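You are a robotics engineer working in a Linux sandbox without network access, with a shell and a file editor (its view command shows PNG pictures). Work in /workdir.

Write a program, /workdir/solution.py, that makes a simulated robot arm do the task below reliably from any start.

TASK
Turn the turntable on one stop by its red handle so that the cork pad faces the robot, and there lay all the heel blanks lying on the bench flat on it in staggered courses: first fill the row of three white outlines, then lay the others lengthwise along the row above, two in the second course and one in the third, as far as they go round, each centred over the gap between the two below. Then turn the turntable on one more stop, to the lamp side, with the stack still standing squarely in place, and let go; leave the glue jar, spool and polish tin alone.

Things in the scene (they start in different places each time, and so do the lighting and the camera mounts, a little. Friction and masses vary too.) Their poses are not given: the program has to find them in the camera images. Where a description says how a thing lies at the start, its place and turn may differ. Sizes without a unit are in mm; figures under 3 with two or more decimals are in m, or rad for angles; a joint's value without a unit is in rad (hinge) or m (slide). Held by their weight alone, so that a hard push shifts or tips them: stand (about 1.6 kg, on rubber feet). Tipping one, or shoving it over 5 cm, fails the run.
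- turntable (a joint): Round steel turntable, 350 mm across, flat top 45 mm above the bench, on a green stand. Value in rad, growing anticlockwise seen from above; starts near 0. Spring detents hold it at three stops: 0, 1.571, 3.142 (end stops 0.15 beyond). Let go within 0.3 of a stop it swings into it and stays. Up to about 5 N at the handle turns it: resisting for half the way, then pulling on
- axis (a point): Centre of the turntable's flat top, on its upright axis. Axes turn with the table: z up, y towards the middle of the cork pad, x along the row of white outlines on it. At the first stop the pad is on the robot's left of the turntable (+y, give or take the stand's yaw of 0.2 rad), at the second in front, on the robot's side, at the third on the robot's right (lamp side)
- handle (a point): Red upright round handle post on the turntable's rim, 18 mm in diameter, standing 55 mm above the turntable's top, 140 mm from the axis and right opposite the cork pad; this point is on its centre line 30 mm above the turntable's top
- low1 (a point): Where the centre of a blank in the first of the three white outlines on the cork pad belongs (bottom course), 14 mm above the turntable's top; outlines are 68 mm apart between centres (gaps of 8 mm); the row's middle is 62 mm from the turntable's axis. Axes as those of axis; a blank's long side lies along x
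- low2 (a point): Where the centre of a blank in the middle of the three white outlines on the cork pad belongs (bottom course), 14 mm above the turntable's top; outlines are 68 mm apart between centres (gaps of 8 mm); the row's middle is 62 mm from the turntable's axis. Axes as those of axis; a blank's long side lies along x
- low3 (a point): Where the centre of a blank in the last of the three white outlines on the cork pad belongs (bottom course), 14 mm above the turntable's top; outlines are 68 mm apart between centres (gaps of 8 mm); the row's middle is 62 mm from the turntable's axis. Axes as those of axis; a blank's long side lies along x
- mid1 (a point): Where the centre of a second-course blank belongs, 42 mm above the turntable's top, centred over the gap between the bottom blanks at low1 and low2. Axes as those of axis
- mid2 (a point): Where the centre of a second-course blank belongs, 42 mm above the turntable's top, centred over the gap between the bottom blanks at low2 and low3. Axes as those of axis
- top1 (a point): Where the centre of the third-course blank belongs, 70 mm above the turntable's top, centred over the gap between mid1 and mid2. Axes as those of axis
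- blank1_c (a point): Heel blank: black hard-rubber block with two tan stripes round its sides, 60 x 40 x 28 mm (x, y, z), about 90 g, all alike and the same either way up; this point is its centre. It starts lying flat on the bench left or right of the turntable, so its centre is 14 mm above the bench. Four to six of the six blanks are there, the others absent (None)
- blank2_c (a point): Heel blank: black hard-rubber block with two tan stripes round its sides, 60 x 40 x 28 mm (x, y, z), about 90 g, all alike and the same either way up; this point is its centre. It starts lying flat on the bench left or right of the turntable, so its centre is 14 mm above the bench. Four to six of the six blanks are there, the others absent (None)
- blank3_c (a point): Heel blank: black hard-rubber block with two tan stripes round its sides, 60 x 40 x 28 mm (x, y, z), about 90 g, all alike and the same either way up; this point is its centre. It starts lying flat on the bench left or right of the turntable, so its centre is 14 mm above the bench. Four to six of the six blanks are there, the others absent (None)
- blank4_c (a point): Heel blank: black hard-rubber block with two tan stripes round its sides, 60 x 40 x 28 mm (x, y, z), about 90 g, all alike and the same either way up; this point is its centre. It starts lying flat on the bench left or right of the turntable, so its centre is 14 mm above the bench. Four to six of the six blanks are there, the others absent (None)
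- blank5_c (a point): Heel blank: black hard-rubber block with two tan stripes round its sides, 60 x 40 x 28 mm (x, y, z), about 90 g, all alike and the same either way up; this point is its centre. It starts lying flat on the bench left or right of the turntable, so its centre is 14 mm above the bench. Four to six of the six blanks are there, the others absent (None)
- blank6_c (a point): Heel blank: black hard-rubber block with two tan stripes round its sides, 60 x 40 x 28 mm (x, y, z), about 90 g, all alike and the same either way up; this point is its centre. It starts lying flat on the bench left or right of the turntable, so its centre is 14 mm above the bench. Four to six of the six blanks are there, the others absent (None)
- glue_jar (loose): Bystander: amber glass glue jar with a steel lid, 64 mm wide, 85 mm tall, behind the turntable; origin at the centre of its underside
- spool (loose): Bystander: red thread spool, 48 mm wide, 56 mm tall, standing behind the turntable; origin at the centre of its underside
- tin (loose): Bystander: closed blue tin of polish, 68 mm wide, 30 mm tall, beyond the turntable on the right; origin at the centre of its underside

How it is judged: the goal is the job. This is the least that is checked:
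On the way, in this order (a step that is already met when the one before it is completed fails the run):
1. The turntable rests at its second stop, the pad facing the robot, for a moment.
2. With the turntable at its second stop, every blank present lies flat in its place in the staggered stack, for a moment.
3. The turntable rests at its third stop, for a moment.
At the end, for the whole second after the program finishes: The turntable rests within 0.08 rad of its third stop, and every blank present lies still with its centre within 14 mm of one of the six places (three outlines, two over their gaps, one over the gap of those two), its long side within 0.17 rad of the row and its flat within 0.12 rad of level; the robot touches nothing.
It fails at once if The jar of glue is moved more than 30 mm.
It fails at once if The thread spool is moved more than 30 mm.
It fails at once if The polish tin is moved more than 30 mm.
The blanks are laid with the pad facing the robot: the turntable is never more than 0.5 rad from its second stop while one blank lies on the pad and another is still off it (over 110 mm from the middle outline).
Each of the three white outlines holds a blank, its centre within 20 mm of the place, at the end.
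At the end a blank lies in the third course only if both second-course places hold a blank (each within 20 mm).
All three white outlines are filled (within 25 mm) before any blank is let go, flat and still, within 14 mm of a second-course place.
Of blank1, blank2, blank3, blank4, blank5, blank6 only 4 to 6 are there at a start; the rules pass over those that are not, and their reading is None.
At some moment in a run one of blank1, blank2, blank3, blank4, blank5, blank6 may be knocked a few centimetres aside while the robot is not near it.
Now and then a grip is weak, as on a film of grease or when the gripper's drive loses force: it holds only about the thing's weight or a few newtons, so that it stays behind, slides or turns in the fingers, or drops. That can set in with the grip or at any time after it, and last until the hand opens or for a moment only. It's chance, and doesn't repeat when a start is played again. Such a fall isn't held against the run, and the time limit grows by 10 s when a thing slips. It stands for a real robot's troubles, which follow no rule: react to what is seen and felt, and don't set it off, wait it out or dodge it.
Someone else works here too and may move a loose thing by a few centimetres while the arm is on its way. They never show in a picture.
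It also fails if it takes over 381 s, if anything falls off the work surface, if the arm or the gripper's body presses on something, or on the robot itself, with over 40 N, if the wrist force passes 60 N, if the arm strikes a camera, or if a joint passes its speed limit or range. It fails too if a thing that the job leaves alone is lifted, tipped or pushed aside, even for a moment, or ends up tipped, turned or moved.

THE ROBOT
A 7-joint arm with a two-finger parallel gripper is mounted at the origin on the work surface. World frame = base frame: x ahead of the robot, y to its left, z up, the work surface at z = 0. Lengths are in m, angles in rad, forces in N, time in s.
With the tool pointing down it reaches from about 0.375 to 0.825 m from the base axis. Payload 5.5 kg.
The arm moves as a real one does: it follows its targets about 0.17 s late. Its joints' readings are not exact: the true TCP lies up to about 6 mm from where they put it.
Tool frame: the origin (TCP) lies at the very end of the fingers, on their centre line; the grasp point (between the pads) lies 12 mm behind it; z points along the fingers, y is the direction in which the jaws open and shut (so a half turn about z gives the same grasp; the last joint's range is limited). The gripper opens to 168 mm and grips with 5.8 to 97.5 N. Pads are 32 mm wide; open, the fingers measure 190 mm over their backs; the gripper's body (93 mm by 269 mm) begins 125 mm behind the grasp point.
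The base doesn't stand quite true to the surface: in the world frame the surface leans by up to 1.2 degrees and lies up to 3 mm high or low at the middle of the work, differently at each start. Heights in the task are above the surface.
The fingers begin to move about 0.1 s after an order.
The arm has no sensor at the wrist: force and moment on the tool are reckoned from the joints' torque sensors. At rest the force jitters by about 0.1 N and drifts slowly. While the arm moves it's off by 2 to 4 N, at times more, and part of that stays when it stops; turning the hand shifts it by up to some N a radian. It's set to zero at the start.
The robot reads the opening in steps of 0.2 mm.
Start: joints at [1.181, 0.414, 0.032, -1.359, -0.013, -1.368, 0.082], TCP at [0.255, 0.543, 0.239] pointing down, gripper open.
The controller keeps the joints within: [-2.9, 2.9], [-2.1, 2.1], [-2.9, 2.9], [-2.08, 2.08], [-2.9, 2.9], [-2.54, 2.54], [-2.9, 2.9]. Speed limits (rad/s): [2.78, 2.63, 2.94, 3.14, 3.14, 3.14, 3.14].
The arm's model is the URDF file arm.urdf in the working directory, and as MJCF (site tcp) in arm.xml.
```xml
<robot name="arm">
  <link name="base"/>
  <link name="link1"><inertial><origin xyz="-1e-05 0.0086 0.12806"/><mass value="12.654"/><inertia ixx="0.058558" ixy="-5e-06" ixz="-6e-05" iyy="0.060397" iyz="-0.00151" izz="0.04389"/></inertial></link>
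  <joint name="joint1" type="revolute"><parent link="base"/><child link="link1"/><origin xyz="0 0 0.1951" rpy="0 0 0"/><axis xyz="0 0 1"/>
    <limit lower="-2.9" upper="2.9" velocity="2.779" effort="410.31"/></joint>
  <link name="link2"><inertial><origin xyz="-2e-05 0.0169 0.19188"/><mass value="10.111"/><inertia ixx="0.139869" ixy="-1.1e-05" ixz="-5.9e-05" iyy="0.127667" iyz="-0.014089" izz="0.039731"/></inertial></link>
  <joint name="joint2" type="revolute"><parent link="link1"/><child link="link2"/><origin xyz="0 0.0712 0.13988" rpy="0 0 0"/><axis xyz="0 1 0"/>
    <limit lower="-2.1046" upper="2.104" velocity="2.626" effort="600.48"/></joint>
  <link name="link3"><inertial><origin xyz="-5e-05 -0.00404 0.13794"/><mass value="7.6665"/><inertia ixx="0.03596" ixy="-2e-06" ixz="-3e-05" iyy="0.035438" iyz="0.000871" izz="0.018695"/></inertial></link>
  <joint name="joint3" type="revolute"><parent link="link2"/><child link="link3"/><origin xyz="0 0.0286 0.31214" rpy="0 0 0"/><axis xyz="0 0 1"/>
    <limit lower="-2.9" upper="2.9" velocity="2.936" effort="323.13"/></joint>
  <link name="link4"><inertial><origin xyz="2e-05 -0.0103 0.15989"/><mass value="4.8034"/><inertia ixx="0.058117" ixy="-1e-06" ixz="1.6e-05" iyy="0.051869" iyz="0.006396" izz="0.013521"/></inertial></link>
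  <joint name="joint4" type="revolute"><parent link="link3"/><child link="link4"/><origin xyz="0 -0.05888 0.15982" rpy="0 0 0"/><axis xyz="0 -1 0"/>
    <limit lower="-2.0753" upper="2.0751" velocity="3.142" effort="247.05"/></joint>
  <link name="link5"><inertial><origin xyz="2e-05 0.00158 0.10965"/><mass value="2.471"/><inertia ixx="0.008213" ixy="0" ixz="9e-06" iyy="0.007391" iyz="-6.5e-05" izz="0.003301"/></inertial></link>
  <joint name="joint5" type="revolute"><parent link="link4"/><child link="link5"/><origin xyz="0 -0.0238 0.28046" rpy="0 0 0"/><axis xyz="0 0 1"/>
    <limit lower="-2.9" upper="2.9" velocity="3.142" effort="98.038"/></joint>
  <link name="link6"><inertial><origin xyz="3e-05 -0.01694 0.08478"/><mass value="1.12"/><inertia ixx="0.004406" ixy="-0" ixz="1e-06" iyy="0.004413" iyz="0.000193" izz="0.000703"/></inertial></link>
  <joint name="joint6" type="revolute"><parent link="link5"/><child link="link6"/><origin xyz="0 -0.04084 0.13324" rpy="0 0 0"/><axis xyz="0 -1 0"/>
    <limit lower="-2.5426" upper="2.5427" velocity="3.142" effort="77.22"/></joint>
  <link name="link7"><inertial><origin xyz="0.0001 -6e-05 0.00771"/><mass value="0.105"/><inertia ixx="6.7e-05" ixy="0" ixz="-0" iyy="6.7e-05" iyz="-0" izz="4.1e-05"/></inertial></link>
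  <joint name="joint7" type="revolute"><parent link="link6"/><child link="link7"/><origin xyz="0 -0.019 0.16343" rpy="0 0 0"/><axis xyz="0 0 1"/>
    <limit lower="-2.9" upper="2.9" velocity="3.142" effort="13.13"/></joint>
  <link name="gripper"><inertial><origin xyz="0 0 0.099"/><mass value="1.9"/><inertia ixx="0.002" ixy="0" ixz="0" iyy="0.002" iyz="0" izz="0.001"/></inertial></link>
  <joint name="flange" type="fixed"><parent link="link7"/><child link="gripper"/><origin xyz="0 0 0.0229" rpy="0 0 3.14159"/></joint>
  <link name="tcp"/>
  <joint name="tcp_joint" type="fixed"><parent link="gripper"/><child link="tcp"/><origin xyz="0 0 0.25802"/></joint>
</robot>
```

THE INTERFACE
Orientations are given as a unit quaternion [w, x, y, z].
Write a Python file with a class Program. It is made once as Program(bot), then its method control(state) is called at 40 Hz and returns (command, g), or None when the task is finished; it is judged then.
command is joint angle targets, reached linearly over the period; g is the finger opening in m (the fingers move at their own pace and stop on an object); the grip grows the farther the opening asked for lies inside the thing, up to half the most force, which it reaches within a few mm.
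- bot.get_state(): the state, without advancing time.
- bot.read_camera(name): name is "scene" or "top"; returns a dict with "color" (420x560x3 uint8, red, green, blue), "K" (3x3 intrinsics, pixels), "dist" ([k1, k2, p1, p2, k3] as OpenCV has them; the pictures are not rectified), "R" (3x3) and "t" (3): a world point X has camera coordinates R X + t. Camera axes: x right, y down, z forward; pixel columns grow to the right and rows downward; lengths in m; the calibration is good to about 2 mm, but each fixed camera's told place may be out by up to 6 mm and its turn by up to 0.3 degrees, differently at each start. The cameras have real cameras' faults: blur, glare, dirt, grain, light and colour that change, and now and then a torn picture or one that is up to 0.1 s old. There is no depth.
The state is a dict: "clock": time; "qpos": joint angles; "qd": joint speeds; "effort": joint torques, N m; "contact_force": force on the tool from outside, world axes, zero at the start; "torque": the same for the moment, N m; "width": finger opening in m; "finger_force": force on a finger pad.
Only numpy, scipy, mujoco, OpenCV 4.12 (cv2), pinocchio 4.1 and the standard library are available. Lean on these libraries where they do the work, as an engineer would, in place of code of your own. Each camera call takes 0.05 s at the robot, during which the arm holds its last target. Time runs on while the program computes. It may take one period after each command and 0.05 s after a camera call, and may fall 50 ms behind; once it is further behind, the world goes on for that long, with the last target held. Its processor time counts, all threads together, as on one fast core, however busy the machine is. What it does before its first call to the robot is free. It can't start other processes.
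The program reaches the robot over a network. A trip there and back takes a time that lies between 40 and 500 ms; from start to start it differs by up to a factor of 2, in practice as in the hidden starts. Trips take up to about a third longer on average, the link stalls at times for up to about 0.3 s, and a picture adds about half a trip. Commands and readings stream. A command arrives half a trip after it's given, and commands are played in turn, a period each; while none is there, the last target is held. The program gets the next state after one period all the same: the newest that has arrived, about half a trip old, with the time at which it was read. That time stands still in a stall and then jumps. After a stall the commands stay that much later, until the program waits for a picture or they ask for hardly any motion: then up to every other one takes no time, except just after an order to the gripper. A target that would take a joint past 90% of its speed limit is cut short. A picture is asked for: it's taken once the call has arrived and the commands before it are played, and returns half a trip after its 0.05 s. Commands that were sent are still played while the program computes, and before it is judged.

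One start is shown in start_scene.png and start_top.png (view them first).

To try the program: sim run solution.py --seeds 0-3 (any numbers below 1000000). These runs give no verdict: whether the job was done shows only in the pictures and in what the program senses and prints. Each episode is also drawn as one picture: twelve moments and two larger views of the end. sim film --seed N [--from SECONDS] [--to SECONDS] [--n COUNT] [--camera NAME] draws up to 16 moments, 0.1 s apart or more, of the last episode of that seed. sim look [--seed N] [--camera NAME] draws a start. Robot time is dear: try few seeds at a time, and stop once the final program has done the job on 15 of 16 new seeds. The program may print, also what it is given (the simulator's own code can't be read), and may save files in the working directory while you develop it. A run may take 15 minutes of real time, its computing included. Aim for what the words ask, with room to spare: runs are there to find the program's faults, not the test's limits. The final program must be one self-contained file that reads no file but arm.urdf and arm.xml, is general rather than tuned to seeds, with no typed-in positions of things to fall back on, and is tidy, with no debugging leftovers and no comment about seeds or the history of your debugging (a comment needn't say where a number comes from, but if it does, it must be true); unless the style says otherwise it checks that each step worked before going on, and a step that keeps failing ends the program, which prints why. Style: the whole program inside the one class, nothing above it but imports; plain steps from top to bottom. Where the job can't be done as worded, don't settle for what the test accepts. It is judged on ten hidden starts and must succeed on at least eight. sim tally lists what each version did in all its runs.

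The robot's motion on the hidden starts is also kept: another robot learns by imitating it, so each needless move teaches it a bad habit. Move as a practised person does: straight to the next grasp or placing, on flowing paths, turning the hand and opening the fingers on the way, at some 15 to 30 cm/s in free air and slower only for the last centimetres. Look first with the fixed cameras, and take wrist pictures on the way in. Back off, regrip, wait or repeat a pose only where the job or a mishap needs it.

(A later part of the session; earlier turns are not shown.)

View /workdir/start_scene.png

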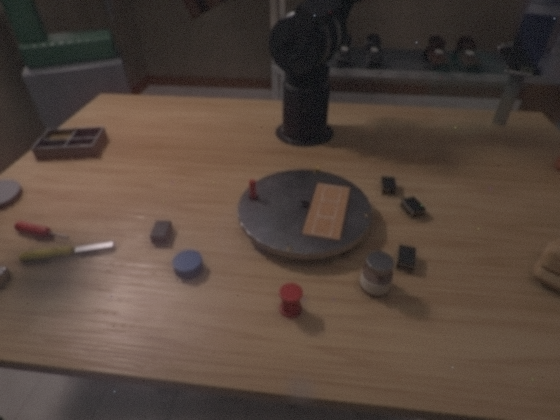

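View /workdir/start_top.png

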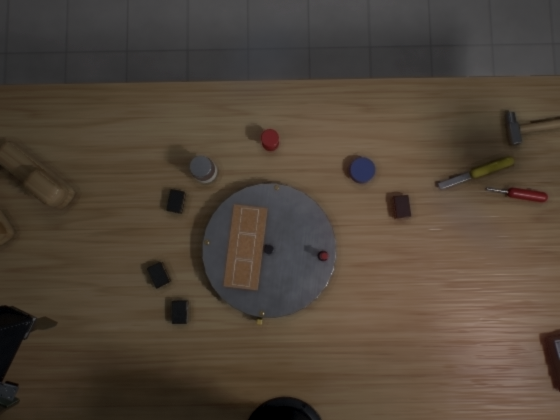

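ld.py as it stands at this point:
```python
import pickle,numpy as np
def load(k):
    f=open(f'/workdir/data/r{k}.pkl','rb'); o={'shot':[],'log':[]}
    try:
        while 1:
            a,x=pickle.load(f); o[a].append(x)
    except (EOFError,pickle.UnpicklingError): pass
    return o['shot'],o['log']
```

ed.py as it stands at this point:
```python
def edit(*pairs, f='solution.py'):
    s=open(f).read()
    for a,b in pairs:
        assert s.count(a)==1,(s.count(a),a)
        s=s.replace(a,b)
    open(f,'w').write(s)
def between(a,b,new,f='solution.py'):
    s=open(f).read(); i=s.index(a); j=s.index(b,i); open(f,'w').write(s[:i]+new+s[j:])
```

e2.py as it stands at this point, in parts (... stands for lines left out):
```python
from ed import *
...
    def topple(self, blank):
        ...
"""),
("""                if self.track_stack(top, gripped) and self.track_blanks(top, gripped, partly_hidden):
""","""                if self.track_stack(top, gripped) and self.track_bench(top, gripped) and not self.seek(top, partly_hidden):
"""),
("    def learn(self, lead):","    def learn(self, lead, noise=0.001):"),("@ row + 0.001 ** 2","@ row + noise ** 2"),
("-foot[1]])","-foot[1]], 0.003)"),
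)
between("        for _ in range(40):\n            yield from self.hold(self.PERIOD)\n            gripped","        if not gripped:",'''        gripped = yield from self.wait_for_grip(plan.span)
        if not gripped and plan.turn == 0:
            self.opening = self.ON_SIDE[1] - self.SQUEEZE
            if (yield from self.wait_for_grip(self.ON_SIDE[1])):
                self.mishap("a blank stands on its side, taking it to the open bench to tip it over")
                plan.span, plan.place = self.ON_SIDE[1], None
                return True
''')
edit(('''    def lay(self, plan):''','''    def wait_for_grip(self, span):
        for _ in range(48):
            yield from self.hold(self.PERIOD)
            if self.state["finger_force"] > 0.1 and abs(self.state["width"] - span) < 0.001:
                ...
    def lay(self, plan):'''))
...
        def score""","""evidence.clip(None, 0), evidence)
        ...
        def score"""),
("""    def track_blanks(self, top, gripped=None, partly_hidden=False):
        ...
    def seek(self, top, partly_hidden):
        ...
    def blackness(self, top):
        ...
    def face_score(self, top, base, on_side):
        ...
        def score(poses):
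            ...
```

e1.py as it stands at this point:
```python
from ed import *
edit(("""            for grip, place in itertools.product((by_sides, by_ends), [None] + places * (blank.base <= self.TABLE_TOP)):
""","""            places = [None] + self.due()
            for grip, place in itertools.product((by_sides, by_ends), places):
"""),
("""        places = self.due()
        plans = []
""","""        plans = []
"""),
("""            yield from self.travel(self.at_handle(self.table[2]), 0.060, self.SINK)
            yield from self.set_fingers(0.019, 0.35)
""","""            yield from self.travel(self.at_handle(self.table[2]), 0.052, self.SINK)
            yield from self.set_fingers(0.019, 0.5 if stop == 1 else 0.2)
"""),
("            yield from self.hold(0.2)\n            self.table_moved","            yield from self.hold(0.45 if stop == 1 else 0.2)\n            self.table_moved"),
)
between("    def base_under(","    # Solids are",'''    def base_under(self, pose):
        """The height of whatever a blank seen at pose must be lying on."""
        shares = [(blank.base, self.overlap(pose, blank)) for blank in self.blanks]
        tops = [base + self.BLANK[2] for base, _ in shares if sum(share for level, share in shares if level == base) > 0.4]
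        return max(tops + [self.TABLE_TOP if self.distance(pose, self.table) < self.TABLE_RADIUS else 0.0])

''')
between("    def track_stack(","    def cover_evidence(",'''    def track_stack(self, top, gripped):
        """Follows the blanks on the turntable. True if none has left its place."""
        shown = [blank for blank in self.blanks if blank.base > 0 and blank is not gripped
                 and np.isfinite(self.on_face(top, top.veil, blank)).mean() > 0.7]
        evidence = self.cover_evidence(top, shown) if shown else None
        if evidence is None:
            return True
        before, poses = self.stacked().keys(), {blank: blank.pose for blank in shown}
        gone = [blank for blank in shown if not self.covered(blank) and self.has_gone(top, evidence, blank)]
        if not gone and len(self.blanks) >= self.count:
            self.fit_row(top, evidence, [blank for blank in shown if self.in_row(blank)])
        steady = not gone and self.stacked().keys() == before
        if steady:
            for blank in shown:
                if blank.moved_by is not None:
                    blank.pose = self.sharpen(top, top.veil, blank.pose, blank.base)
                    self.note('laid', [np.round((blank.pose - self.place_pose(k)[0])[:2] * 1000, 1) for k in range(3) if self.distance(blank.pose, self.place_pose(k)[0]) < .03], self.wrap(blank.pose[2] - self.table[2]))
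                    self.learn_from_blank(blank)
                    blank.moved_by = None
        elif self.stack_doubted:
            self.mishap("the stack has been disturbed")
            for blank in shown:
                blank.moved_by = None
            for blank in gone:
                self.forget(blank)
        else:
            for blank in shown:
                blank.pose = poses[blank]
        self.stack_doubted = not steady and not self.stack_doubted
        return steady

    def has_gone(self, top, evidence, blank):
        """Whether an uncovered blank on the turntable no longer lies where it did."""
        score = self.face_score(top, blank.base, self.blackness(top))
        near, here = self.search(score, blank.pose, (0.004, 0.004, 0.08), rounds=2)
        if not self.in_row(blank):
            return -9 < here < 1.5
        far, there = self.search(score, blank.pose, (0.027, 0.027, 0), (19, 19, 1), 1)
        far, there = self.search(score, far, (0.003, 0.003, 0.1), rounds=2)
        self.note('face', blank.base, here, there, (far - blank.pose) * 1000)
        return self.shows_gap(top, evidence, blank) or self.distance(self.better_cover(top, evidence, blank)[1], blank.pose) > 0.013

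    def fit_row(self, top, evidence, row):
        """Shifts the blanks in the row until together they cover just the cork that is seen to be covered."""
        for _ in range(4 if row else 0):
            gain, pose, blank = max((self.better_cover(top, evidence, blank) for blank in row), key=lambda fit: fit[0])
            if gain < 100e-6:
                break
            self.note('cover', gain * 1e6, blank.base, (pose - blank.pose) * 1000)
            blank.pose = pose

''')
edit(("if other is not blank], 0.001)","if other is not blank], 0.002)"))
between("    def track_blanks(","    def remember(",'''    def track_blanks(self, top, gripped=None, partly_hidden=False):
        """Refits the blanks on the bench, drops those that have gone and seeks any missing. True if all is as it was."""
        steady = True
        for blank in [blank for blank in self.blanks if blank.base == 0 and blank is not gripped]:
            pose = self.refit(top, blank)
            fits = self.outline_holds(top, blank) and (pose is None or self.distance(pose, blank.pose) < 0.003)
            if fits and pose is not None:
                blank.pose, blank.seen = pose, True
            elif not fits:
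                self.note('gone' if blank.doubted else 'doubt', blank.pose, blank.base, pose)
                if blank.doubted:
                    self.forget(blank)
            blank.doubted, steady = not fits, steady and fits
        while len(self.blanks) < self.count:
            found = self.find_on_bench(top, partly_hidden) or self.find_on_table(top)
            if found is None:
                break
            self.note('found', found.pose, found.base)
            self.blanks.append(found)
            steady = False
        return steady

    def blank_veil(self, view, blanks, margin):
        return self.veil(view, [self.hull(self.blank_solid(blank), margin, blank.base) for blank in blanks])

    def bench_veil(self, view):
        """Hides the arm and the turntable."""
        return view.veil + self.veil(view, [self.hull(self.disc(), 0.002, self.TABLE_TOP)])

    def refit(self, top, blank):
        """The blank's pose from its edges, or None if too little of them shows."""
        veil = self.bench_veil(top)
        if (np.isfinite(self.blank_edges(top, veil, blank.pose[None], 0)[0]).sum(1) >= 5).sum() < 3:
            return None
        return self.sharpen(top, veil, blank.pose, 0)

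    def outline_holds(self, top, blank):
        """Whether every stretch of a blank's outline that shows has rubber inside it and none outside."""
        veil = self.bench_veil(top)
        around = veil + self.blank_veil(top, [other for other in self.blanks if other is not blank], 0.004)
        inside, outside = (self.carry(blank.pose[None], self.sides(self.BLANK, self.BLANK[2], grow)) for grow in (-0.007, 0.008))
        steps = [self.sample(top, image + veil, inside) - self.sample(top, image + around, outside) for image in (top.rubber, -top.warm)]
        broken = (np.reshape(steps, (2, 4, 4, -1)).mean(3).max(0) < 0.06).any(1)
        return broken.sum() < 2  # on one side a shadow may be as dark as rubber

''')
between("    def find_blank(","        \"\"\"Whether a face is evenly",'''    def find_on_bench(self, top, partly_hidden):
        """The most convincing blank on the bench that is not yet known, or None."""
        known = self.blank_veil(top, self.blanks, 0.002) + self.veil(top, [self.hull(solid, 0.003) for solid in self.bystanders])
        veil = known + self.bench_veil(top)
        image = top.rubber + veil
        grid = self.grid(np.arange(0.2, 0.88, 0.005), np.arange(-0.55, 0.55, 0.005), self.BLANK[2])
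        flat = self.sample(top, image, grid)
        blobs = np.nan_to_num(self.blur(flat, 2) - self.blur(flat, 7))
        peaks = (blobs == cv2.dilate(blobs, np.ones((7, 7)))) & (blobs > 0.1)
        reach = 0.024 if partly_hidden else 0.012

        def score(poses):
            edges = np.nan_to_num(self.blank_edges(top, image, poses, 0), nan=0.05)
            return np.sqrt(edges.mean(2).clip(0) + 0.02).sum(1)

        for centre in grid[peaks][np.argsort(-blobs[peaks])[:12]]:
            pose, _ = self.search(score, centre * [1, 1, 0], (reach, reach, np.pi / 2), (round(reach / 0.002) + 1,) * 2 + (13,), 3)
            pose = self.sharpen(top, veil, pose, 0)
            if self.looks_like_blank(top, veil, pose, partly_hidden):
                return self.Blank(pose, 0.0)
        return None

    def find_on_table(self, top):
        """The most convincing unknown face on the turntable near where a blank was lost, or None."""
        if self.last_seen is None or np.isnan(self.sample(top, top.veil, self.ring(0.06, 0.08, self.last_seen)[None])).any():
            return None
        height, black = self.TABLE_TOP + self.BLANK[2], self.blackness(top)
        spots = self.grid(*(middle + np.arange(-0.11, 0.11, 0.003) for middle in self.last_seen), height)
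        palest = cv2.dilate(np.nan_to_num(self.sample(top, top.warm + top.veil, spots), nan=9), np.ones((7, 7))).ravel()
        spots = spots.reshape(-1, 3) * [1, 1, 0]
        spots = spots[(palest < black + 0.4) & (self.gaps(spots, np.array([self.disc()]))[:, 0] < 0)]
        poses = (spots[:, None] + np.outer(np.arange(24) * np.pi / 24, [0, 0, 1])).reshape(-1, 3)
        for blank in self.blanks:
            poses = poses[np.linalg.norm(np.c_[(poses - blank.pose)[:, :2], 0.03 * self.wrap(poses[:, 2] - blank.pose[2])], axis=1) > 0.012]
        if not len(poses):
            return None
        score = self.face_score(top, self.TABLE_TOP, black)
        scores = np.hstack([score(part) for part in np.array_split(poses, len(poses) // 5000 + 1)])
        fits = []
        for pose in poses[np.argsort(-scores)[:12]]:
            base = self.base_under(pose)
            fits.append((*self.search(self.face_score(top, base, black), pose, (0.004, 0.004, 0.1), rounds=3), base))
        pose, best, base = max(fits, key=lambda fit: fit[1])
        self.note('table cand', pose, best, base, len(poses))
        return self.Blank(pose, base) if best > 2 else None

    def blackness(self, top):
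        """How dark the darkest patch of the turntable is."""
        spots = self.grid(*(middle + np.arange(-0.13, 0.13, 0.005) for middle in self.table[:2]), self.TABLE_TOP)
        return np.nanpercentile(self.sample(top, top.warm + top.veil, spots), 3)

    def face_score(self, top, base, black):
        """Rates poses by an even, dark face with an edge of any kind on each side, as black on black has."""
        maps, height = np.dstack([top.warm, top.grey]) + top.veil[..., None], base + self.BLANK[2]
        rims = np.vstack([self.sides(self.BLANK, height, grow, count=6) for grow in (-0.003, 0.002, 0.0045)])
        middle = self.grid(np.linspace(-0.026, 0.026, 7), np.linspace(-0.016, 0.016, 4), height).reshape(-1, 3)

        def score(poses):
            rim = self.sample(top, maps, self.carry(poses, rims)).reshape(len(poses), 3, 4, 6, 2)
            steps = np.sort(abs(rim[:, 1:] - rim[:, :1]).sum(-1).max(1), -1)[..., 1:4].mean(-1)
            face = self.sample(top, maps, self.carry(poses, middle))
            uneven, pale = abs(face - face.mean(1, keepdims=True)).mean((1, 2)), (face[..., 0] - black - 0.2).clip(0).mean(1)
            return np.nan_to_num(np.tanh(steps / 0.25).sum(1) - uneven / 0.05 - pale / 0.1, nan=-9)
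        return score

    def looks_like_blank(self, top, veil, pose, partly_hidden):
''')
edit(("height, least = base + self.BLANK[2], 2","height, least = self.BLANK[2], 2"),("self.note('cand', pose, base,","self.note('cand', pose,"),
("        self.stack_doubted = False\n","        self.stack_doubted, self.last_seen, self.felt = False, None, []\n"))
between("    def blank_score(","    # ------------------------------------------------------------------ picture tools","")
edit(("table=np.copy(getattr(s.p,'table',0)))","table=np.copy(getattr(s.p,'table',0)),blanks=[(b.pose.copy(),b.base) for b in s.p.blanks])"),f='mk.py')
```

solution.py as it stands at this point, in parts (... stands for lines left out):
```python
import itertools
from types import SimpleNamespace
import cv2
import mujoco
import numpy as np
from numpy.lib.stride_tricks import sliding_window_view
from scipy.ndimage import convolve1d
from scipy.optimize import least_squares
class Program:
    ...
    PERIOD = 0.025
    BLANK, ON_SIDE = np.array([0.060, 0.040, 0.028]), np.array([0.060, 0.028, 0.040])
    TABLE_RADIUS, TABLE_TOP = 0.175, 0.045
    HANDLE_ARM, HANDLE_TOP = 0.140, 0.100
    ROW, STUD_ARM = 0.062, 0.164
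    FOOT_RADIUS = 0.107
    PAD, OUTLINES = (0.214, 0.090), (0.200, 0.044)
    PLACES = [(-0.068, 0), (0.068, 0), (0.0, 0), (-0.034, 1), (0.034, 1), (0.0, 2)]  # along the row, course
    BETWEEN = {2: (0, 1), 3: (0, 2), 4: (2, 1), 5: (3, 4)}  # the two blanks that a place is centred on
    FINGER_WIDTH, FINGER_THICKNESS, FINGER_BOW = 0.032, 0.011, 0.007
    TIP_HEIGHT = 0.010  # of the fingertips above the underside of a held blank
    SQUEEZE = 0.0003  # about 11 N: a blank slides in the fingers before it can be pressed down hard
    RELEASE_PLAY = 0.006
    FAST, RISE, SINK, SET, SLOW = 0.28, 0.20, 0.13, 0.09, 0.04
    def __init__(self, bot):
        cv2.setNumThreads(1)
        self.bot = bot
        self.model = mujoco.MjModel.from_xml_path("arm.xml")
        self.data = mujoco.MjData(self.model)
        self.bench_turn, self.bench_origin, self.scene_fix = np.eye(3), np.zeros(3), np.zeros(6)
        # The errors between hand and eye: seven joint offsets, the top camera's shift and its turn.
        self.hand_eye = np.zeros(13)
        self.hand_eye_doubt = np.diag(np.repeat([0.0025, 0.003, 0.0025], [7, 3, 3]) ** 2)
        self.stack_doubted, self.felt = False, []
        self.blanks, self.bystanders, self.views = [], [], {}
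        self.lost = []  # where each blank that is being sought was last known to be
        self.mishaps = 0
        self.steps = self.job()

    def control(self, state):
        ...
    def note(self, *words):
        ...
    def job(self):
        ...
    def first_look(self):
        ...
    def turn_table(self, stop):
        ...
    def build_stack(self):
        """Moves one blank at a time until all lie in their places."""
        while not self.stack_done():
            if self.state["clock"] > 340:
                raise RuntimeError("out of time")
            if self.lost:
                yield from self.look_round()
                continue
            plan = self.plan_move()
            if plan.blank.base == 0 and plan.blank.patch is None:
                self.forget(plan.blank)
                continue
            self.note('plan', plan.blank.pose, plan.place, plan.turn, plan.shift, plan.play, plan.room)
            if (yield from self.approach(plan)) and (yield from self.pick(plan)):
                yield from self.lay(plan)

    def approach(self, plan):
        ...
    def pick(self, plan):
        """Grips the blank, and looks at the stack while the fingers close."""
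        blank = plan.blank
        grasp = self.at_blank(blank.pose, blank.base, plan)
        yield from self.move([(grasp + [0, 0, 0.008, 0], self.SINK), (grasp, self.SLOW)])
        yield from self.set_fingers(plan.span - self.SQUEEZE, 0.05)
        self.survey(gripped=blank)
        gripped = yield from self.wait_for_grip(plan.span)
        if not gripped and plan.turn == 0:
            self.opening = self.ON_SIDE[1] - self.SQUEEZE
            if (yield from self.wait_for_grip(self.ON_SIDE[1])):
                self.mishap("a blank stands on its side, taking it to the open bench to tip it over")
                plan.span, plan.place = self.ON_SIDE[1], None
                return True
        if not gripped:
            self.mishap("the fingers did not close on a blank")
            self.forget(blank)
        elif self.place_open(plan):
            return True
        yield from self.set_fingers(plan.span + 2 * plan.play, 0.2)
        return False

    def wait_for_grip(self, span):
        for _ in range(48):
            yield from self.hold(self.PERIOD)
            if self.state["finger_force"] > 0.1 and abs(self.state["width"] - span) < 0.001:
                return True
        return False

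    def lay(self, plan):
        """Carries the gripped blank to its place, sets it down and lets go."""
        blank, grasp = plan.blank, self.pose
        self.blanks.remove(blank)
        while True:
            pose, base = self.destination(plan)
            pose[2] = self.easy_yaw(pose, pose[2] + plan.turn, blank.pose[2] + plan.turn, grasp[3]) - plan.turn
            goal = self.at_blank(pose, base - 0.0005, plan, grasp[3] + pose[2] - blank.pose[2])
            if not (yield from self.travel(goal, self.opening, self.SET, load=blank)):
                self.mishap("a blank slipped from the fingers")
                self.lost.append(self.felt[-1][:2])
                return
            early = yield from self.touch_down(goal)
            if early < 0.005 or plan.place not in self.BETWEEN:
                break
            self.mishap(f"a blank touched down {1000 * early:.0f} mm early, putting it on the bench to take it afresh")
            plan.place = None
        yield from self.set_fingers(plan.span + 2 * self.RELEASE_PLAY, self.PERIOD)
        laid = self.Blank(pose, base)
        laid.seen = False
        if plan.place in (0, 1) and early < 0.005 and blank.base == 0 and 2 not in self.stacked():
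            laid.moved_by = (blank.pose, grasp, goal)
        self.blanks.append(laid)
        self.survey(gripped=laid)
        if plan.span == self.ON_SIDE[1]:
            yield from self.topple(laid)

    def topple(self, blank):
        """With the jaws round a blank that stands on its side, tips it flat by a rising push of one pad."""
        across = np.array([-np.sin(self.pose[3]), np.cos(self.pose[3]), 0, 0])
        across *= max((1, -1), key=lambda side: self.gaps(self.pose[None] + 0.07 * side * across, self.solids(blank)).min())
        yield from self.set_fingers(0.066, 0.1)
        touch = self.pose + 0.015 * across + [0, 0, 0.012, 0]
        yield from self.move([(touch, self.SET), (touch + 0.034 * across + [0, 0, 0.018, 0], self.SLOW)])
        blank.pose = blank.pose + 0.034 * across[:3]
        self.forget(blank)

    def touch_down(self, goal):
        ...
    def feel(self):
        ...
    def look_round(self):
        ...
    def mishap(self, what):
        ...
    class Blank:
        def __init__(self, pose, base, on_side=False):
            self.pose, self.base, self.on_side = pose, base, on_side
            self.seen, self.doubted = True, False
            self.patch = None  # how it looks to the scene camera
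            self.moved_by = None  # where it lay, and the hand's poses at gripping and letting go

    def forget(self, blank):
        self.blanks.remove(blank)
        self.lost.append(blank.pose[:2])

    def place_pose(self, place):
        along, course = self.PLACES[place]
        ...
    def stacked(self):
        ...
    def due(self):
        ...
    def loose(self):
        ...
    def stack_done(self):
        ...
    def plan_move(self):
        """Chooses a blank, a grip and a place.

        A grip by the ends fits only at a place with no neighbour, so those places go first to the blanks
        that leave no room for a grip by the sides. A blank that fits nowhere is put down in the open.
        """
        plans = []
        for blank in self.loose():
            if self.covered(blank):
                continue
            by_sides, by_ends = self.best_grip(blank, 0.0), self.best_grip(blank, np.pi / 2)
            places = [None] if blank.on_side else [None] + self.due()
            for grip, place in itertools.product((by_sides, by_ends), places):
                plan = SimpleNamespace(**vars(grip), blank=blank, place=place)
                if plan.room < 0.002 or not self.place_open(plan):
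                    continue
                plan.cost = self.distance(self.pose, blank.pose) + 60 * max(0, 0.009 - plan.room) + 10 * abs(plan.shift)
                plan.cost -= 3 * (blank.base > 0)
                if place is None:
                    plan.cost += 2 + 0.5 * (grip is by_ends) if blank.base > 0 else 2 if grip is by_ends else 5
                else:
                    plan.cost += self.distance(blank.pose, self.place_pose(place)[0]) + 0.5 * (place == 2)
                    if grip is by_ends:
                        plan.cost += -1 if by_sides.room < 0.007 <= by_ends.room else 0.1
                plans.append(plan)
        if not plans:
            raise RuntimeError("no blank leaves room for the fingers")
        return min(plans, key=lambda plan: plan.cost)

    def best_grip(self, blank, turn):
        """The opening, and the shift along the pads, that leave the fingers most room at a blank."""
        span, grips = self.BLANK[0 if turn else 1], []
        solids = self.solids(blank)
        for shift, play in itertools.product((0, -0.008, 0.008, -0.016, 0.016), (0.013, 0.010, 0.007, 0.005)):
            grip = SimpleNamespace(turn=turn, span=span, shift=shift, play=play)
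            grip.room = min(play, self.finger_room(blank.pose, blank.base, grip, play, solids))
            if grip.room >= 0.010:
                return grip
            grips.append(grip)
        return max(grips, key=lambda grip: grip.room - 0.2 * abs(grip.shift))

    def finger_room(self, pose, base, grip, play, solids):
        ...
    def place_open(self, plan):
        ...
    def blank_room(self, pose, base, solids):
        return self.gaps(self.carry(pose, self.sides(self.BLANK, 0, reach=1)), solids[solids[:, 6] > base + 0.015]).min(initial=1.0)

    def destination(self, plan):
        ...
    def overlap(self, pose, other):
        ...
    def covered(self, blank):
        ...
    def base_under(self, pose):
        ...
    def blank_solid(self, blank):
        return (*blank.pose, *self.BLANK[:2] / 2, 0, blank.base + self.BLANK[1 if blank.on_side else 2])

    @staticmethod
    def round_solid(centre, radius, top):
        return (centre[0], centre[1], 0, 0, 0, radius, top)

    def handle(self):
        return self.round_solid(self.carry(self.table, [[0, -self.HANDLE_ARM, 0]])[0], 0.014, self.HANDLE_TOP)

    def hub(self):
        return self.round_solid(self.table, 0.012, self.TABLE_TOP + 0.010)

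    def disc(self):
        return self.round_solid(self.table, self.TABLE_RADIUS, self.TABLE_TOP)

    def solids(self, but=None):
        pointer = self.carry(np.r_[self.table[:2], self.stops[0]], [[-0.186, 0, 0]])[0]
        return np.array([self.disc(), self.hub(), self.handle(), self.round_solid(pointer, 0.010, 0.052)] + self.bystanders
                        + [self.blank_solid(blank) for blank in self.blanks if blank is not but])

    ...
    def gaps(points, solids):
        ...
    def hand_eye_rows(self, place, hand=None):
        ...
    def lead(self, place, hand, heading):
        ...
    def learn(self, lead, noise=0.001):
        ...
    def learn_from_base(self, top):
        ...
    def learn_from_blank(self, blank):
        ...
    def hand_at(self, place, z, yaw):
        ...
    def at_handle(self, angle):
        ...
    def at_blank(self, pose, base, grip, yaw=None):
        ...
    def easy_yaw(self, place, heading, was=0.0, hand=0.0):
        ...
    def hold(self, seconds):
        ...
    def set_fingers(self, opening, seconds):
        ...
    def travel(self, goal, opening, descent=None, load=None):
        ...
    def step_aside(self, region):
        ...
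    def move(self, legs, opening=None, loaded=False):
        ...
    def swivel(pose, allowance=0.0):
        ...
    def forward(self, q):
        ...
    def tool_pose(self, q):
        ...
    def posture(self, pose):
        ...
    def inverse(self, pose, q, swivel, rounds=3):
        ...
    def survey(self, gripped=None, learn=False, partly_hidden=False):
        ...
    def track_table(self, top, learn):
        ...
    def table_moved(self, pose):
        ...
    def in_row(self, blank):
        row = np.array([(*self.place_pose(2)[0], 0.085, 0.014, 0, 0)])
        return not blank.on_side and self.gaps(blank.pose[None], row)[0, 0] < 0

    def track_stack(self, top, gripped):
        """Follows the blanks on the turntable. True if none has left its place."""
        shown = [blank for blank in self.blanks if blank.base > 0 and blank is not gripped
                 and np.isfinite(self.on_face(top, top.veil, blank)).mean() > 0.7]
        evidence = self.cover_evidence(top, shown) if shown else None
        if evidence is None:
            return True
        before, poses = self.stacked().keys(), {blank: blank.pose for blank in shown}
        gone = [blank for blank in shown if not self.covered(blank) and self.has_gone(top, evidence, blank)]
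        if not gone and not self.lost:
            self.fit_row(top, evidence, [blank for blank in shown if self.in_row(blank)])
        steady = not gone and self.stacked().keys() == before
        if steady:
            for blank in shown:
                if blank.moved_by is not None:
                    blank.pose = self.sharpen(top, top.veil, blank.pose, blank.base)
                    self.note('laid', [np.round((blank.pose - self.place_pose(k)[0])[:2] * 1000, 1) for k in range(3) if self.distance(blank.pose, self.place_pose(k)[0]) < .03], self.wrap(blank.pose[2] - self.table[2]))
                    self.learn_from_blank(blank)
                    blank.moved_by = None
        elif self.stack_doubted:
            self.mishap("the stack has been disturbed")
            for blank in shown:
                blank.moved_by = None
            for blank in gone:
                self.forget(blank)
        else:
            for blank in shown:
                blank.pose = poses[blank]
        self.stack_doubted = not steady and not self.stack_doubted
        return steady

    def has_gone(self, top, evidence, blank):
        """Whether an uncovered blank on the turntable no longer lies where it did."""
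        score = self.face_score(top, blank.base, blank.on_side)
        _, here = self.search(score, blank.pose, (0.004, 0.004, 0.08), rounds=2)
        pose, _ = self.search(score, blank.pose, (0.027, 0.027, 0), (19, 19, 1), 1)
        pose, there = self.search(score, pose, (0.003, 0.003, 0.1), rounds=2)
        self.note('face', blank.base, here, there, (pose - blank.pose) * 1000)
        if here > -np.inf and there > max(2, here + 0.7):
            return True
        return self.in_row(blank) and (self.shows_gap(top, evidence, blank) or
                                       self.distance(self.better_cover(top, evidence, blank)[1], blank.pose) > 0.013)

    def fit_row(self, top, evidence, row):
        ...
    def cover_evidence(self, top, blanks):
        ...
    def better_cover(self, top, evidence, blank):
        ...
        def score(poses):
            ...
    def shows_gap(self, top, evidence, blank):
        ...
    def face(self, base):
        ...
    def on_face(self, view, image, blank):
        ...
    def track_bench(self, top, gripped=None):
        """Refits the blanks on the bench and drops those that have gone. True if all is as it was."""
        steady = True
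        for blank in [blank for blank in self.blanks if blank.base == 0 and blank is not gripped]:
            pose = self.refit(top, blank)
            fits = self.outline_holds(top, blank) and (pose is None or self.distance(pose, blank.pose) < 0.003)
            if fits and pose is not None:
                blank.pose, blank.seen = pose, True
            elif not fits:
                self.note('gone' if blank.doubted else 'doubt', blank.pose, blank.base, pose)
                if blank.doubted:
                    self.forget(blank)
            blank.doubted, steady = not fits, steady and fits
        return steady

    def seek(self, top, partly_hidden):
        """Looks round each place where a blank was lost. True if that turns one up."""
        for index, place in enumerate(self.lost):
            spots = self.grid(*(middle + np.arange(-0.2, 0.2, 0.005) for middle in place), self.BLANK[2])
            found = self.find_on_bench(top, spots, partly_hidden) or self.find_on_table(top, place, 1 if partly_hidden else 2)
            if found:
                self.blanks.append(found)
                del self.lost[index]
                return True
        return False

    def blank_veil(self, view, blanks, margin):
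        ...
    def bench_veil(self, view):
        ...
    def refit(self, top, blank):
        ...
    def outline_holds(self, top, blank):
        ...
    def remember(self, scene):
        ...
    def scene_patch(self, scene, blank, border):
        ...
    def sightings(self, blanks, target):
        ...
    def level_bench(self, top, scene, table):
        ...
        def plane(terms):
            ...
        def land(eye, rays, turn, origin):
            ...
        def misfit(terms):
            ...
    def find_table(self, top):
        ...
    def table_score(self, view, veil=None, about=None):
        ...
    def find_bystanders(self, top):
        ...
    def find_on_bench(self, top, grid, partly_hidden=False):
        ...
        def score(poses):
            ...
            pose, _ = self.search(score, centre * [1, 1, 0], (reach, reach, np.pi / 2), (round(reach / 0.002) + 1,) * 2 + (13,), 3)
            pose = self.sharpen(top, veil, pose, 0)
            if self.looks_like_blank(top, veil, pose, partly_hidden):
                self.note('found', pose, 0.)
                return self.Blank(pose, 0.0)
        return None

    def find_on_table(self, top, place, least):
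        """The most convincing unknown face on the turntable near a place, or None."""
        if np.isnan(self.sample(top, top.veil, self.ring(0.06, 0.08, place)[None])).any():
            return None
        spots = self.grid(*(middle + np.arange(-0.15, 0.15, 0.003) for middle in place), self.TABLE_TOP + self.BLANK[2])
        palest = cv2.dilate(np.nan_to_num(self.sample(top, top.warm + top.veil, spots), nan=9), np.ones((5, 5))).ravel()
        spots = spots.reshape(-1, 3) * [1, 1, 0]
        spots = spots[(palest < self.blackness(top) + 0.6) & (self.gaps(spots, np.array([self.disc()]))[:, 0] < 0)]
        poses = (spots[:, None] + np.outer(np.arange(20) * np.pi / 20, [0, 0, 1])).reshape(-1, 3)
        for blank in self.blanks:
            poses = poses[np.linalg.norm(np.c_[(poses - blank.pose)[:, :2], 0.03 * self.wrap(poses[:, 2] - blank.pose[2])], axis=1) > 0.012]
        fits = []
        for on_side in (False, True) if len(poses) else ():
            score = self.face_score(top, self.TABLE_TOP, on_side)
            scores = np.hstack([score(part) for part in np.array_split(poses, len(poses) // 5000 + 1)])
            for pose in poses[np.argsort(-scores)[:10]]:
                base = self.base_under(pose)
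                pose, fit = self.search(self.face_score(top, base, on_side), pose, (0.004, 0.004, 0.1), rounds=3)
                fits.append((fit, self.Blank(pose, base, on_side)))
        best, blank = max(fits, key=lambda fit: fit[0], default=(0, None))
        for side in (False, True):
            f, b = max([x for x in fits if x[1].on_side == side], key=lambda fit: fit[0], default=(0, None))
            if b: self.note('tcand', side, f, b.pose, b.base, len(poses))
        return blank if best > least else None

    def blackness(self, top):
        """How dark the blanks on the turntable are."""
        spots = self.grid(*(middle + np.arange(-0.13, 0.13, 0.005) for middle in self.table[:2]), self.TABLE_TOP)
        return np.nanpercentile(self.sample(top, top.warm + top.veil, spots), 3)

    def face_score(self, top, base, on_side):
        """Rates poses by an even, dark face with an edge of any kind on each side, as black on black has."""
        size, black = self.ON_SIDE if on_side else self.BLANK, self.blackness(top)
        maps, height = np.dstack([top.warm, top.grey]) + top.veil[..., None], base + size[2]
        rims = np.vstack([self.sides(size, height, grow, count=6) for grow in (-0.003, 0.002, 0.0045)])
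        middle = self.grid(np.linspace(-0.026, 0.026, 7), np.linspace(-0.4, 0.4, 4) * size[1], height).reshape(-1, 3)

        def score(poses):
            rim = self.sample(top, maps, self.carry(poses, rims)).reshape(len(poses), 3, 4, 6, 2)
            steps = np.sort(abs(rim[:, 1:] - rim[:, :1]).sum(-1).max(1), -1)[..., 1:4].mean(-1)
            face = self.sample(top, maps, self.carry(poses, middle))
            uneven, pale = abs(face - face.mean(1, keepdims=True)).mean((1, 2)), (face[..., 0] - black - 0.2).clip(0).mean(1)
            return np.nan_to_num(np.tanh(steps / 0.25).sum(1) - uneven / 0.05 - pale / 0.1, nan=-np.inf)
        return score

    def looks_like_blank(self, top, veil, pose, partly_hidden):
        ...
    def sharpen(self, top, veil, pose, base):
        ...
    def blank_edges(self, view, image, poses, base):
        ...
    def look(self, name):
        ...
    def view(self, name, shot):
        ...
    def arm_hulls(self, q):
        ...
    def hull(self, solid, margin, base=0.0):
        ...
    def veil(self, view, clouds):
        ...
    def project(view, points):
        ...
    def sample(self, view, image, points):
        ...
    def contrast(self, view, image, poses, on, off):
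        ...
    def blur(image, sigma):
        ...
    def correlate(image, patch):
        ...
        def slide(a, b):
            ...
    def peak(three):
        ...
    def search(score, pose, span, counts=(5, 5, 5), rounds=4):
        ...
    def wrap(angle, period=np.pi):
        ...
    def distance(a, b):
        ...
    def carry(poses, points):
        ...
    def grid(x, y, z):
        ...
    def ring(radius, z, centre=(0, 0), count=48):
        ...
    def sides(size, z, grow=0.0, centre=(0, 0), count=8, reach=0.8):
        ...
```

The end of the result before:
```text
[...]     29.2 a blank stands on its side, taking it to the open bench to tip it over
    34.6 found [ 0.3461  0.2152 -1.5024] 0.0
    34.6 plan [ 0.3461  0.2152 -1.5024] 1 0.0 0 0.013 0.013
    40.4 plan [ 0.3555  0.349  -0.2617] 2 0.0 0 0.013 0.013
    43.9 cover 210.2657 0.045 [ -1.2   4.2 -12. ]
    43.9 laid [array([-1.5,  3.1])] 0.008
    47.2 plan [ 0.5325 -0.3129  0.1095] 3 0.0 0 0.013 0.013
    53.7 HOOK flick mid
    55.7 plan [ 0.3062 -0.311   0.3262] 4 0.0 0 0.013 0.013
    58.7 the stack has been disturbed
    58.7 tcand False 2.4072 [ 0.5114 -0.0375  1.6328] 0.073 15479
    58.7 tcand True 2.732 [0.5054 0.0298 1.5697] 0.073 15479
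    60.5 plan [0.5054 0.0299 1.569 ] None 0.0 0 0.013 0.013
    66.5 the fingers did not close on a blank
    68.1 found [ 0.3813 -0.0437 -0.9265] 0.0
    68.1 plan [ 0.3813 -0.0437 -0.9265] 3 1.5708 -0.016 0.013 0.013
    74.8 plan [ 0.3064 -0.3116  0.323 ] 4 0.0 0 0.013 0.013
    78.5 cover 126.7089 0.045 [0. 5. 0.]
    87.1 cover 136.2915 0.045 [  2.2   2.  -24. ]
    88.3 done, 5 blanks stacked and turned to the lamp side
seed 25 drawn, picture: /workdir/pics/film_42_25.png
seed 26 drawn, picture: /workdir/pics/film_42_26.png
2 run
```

```bash
cd /workdir && python - <<'E'
from ld import *; from solution import *
P=Program(None); ims=[]
for key,ts in (('0.5625',(19.5,23.6,53.6,63)),('0.5709',(20,32.5,59,68.3))):
  sh,_=load(key); T=[s for s in sh if s['name']=='top']
  for t in ts:
    s=min(T,key=lambda s:abs(s['t']-t)); P.bench_turn,P.bench_origin,P.scene_fix=sh[-1]['cal']; P.q=s['q']; P.opening=.04; v=P.view('top',s['shot']); c=s['table']
    g=P.grid(np.linspace(c[0]+.1,c[0]-.26,450),np.linspace(c[1]+.18,c[1]-.18,450),.07); col=s['shot']['color'][...,::-1].astype('f'); im=cv2.remap(col,P.project(v,g),None,cv2.INTER_CUBIC); ims.append((255*(im.clip(0)/np.percentile(im,97))**.7).clip(0,255).astype('uint8'))
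cv2.imwrite('a.png',np.vstack([np.hstack(ims[:4]),np.hstack(ims[4:])]))
E
```

View /workdir/a.png

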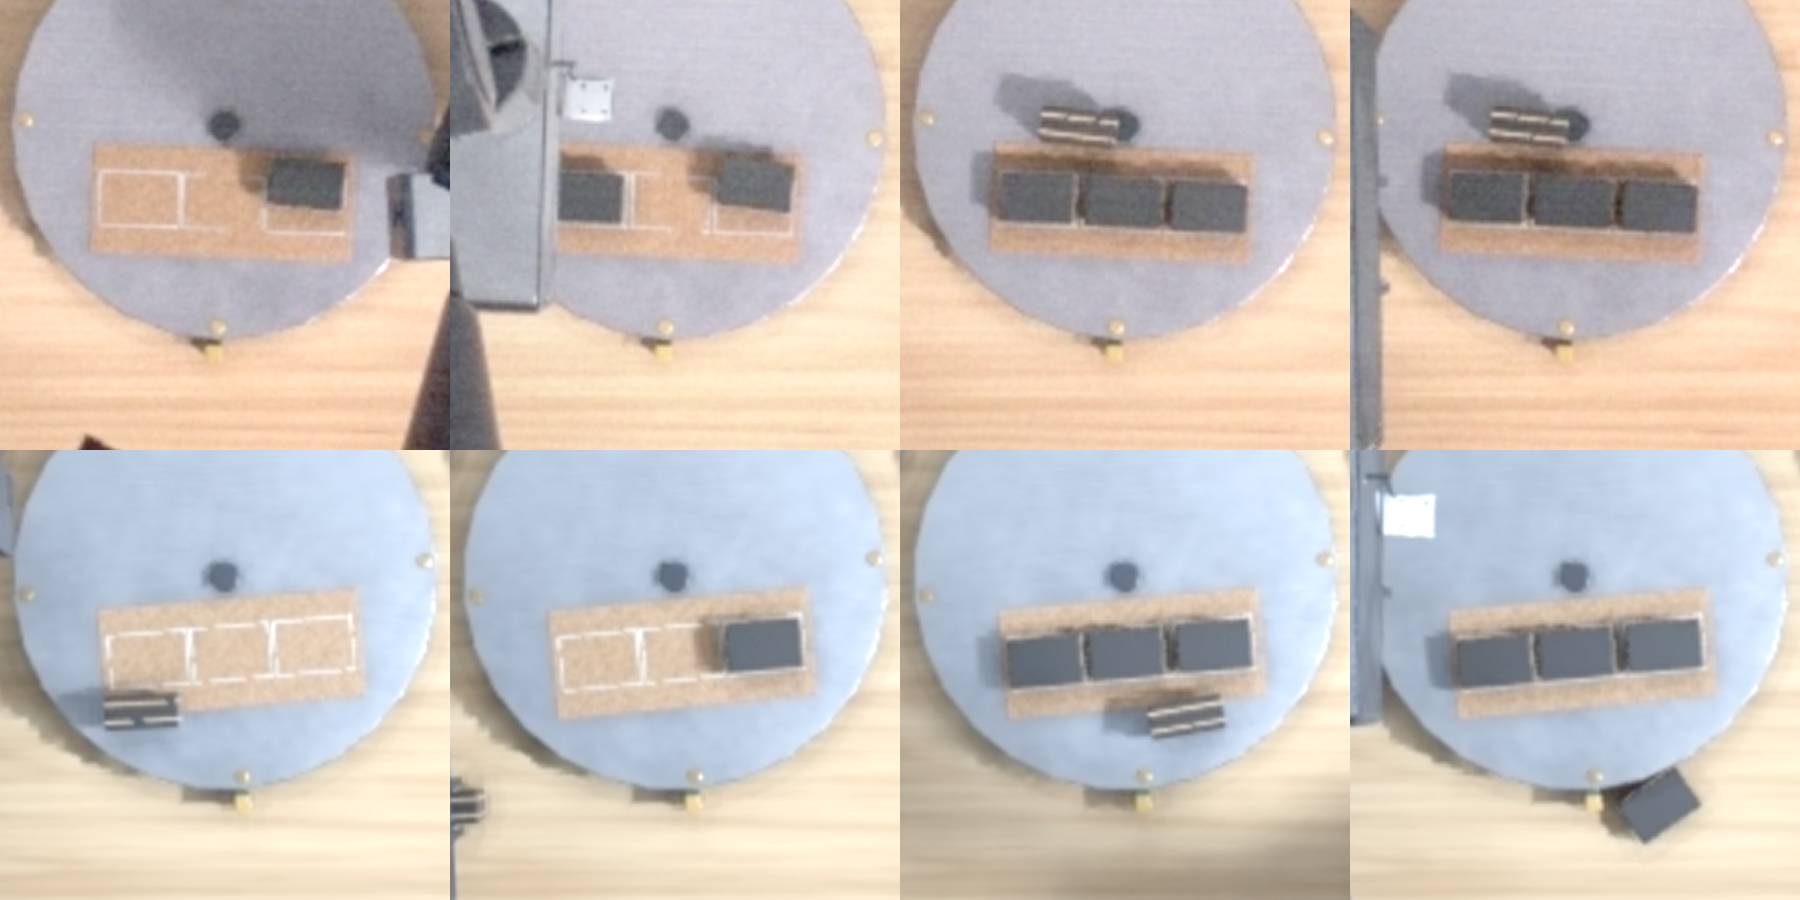

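```bash
cd /workdir && cat > e3.py <<'E'
from ed import *
between("        gripped = yield from self.wait_for_grip(plan.span)","        if not gripped:",'''        for _ in range(40):
            yield from self.hold(self.PERIOD)
            gripped = self.state["finger_force"] > 0.1 and abs(self.state["width"] - plan.span) < 0.001
            if gripped:
                break
''')
between("    def wait_for_grip(","    def lay(","")
between("    def hub(self):","    def disc(","")
edit(("self.disc(), self.hub(), self.handle()","self.disc(), self.handle()"),
("""            self.forget(blank)
        elif self.place_open""","""            self.forget(blank)
            self.missed.append(blank)
        elif self.place_open"""),
("        self.mishaps = 0\n","        self.missed = []  # blanks that were thought to be seen, but were not there to be gripped\n        self.mishaps = 0\n"),
("        return (*blank.pose, *self.BLANK[:2] / 2, 0, blank.base + self.BLANK[1 if blank.on_side else 2])","        length, width, height = self.size(blank)\n        return (*blank.pose, length / 2, width / 2, 0, blank.base + height)"),
("    def forget(self","    def size(self, blank):\n        return self.ON_SIDE if blank.on_side else self.BLANK\n\n    def forget(self"),
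("self.BLANK[0 if turn else 1], []","self.size(blank)[0 if turn else 1], []"),
("laid = self.Blank(pose, base)","laid = self.Blank(pose, base, blank.on_side)"),
("if plan.span == self.ON_SIDE[1]:","if blank.on_side and plan.turn == 0:"),
("if blank.base == 0 and blank is not gripped]:","if blank.base == 0 and blank is not gripped and not blank.on_side]:"),
("""            if plan.blank.base == 0 and plan.blank.patch is None:""","""            if plan.blank.base == 0 and plan.blank.patch is None:"""),
("if blank.base > 0 and blank is not gripped\n","if blank.base > 0 and blank is not gripped and not blank.on_side\n"),
("return not blank.on_side and self.gaps","return self.gaps"),
("self.face_score(top, blank.base, blank.on_side)","self.face_score(top, blank.base)"),
("            found = self.find_on_bench(top, spots, partly_hidden) or self.find_on_table(top, place, 1 if partly_hidden else 2)\n",
"""            found = (self.find_on_side(top, place) or self.find_on_bench(top, spots, partly_hidden)
                     or self.find_on_table(top, place, 1 if partly_hidden else 2))
"""),
("plan.cost += 2 + 0.5 * (grip is by_ends) if blank.base > 0 else 2 if grip is by_ends else 5","plan.cost += 2 if (grip is by_ends) != (blank.on_side or blank.base > 0) else 2.5 if blank.base > 0 else 5"),
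)
between("    def find_on_table(","    def blackness(",'''    def find_on_side(self, top, place):
        """A blank near a place that has tumbled onto its side and shows its two stripes, or None."""
        image = top.warm + top.veil + self.veil(top, [self.hull(solid, 0.003) for solid in self.bystanders])
        image += self.blank_veil(top, [blank for blank in self.blanks if blank.on_side], 0.003)
        spots = self.grid(*(middle + np.arange(-0.16, 0.16, 0.002) for middle in place), 0.06)
        flat = self.sample(top, image, spots)
        flat = np.nan_to_num(flat - self.blur(flat, 4))
        guesses = []
        for yaw in np.arange(18) * np.pi / 18:
            u, v, _ = self.carry([0, 0, -yaw], self.grid(*[np.arange(-16, 17) * 0.002] * 2, 0).reshape(-1, 3)).T
            stripes = -np.cos(2 * np.pi * v / 0.014) * (abs(u) < 0.03) * (abs(v) < 0.014)
            response = cv2.filter2D(flat, -1, stripes.reshape(33, 33))
            guesses.append((response.max(), np.r_[spots.reshape(-1, 3)[response.argmax(), :2], yaw]))
        fits = []
        for _, pose in guesses:
            base = self.TABLE_TOP if self.distance(pose, self.table) < self.TABLE_RADIUS else 0.0
            lines = self.grid(np.linspace(-0.028, 0.028, 15), np.array([-12, -7, 0, 7, 12]) / 1000, base + self.ON_SIDE[2])

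            def score(poses):
                across = self.sample(top, image, self.carry(poses, lines.reshape(-1, 3))).reshape(-1, 15, 5)
                ridges = across[..., [1, 1, 3, 3]] - across[..., [0, 2, 2, 4]]
                return np.nan_to_num(ridges.mean(1).min(1) + ridges.mean((1, 2)) - across[..., 2].std(1))

            fits.append((*self.search(score, pose, (0.009, 0.009, 0.09), (7, 7, 3)), base))
        pose, best, base = max(fits, key=lambda fit: fit[1])
        self.note('scand', best, pose, base)
        return self.Blank(pose, base, on_side=True) if best > 0.2 else None

    def find_on_table(self, top, place, least):
        """The most convincing unknown face on the turntable near a place, or None.

        A face that coincides with a known blank's counts for less: another may lie right on top of it, but seldom does.
        """
        if np.isnan(self.sample(top, top.veil, self.ring(0.06, 0.08, place)[None])).any():
            return None
        spots = self.grid(*(middle + np.arange(-0.13, 0.13, 0.003) for middle in place), self.TABLE_TOP + self.BLANK[2])
        palest = cv2.dilate(np.nan_to_num(self.sample(top, top.warm + top.veil, spots), nan=9), np.ones((7, 7))).ravel()
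        spots = spots.reshape(-1, 3)[np.argsort(palest)] * [1, 1, 0]
        spots = spots[self.gaps(spots, np.array([self.disc()]))[:, 0] < 0][:1500]
        if not len(spots):
            return None
        poses = (spots[:, None] + np.outer(np.arange(20) * np.pi / 20, [0, 0, 1])).reshape(-1, 3)
        scores, fits = self.face_score(top, self.TABLE_TOP)(poses), []
        for _ in range(12):
            pose = poses[scores.argmax()]
            scores[self.alike(poses, pose)] = -np.inf
            base = self.base_under(pose)
            pose, fit = self.search(self.face_score(top, base), pose, (0.004, 0.004, 0.1), rounds=3)
            fit -= 1.3 * any(self.alike(pose, blank.pose) for blank in self.blanks)
            fit -= 2 * any(self.alike(pose, blank.pose) and blank.base == base for blank in self.missed)
            fits.append((fit - 5 * max(0, self.distance(pose, place) - 0.06), self.Blank(pose, base)))
        best, blank = max(fits, key=lambda fit: fit[0])
        self.note('tcand', best, blank.pose, blank.base, np.sort([f for f, _ in fits])[::-1][1:4])
        return blank if best > least else None

    def alike(self, poses, pose):
        return (self.distance(poses.T, pose) < 0.012) & (abs(self.wrap(poses[..., 2] - pose[2])) < 0.3)

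''')
edit(("def face_score(self, top, base, on_side):","def face_score(self, top, base):"),
("""        size, black = self.ON_SIDE if on_side else self.BLANK, self.blackness(top)
        maps, height = np.dstack([top.warm, top.grey]) + top.veil[..., None], base + size[2]
        rims = np.vstack([self.sides(size,""","""        maps, black = np.dstack([top.warm, top.grey]) + top.veil[..., None], self.blackness(top)
        height = base + self.BLANK[2]
        rims = np.vstack([self.sides(self.BLANK,"""),("np.linspace(-0.4, 0.4, 4) * size[1]","np.linspace(-0.016, 0.016, 4)"))
E
python e3.py; cp data/r0.5625.pkl data/rh25.pkl; cp data/r0.5709.pkl data/rh26.pkl; cp data/r0.5815.pkl data/rd8.pkl; cp data/r0.5659.pkl data/rd3.pkl; cp data/r0.5827.pkl data/rd24.pkl;cp data/r0.5845.pkl data/rd7.pkl
cat > t14.py <<'E'
from ld import *; from solution import *; import time
np.set_printoptions(precision=3,suppress=True,linewidth=200)
def setup(key,t):
    sh,_=load(key); T=[s for s in sh if s['name']=='top']; s=min(T,key=lambda s:abs(s['t']-t)); P=Program(None); P.note=print
    P.bench_turn,P.bench_origin,P.scene_fix=sh[-1]['cal']; P.q=s['q']; P.opening=s['opening']; P.table=s['table']; P.stops=[sh[2]['table'][2]]; P.blanks=[P.Blank(*b) for b in s['blanks']]
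    return P,P.view('top',s['shot'])
if __name__=='__main__':
  for key,t,pl,keep in (('h25',19.5,0,0),('h25',53.6,4,3),('h25',63,4,3),('h25',70,4,3),('h26',20,1,0),('h26',59,3,3),('h26',68.3,3,3),('d8',18.5,1,0),('d3',45.5,4,4),('d3',52,4,4),('d8',38,4,3),('d24',31,4,3),('d7',55,4,3),('d7',40,3,4),('d24',38,3,4)):
    P,v=setup(key,t); print('--',key,t); st=P.stacked(); P.blanks=[b for k,b in st.items() if k!=pl][:keep]; place=P.place_pose(pl)[0][:2]
    t0=time.time(); P.find_on_side(v,place); t1=time.time(); P.find_on_table(v,place,2); print(len(P.blanks),place,t1-t0,time.time()-t1)
E
python t14.py
```

```text
-- h25 19.5
scand 0.0 [ 0.462 -0.13  -0.266] 0.045
0 [ 0.461 -0.091] 0.45851683616638184 0.0006308555603027344
-- h25 53.6
scand 0.71808666 [0.523 0.011 1.426] 0.045
tcand 1.1926677 [ 0.464 -0.025  1.521] 0.073 [1.096 1.094 1.081]
3 [0.466 0.012] 0.47844576835632324 2.442174196243286
-- h25 63
scand 0.7770474 [0.523 0.011 1.472] 0.045
3 [0.466 0.012] 0.4755411148071289 0.0003066062927246094
-- h25 70
scand 0.70573026 [0.524 0.011 1.481] 0.045
3 [0.466 0.012] 0.4824953079223633 0.0003452301025390625
-- h26 20
scand 0.47247583 [0.46  0.094 1.661] 0.045
tcand 0.7495699 [0.46  0.094 1.587] 0.045 [0.51  0.51  0.434]
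0 [0.503 0.089] 0.46239256858825684 2.846482992172241
-- h26 59
scand 0.5773271 [ 0.456 -0.022  1.745] 0.045
tcand 1.5465727 [0.506 0.026 1.628] 0.073 [1.443 1.341 1.287]
3 [ 0.511 -0.014] 0.4610755443572998 2.7071008682250977
-- h26 68.3
scand -0.015592299 [ 0.338 -0.033  1.313] 0.0
tcand 1.4537919 [0.506 0.026 1.62 ] 0.073 [1.346 1.324 1.308]
3 [ 0.511 -0.014] 0.4391744136810303 2.8760948181152344
-- d8 18.5
scand 0.079129994 [0.436 0.089 1.222] 0.0
tcand 2.783637441399871 [0.524 0.158 1.718] 0.045 [1.713 1.639 1.32 ]
0 [0.52  0.096] 0.47675347328186035 2.3876707553863525
-- d3 45.5
scand 0.102276325 [ 0.474 -0.007  0.013] 0.045
tcand 3.1661725 [ 0.466 -0.051  2.915] 0.073 [3.046 2.115 1.471]
4 [ 0.517 -0.034] 0.4408135414123535 2.8865296840667725
-- d3 52
scand 0.0 [ 0.465  0.015 -0.266] 0.045
4 [0.486 0.062] 0.4632124900817871 0.0008792877197265625
-- d8 38
scand 0.089350395 [0.657 0.189 2.703] 0.045
tcand 0.854264 [0.524 0.028 1.67 ] 0.073 [0.675 0.674 0.478]
3 [0.524 0.063] 0.5049135684967041 2.884641647338867
-- d24 31
scand 0.08577165 [ 0.453 -0.039  1.583] 0.045
tcand -0.1483458 [0.438 0.012 1.591] 0.073 [-0.152 -0.166 -0.471]
3 [ 0.439 -0.008] 0.4445631504058838 2.9510176181793213
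-- d7 55
scand 0.023984767 [0.612 0.177 2.754] 0.045
tcand 2.4989743 [0.48  0.094 1.583] 0.045 [2.183 2.135 1.901]
2 [0.486 0.065] 0.3473930358886719 0.9661877155303955
-- d7 40
scand 0.040774904 [0.39  0.074 1.24 ] 0.0
tcand 1.4763781 [ 0.477 -0.001  1.45 ] 0.073 [1.345 1.281 1.243]
4 [ 0.479 -0.002] 0.42320895195007324 1.8348946571350098
-- d24 38
scand 0.06481248 [ 0.474 -0.022  1.758] 0.045
tcand 0.7427571 [ 0.442 -0.07   1.464] 0.073 [0.621 0.564 0.465]
4 [ 0.438 -0.076] 0.4494502544403076 1.0983002185821533
```

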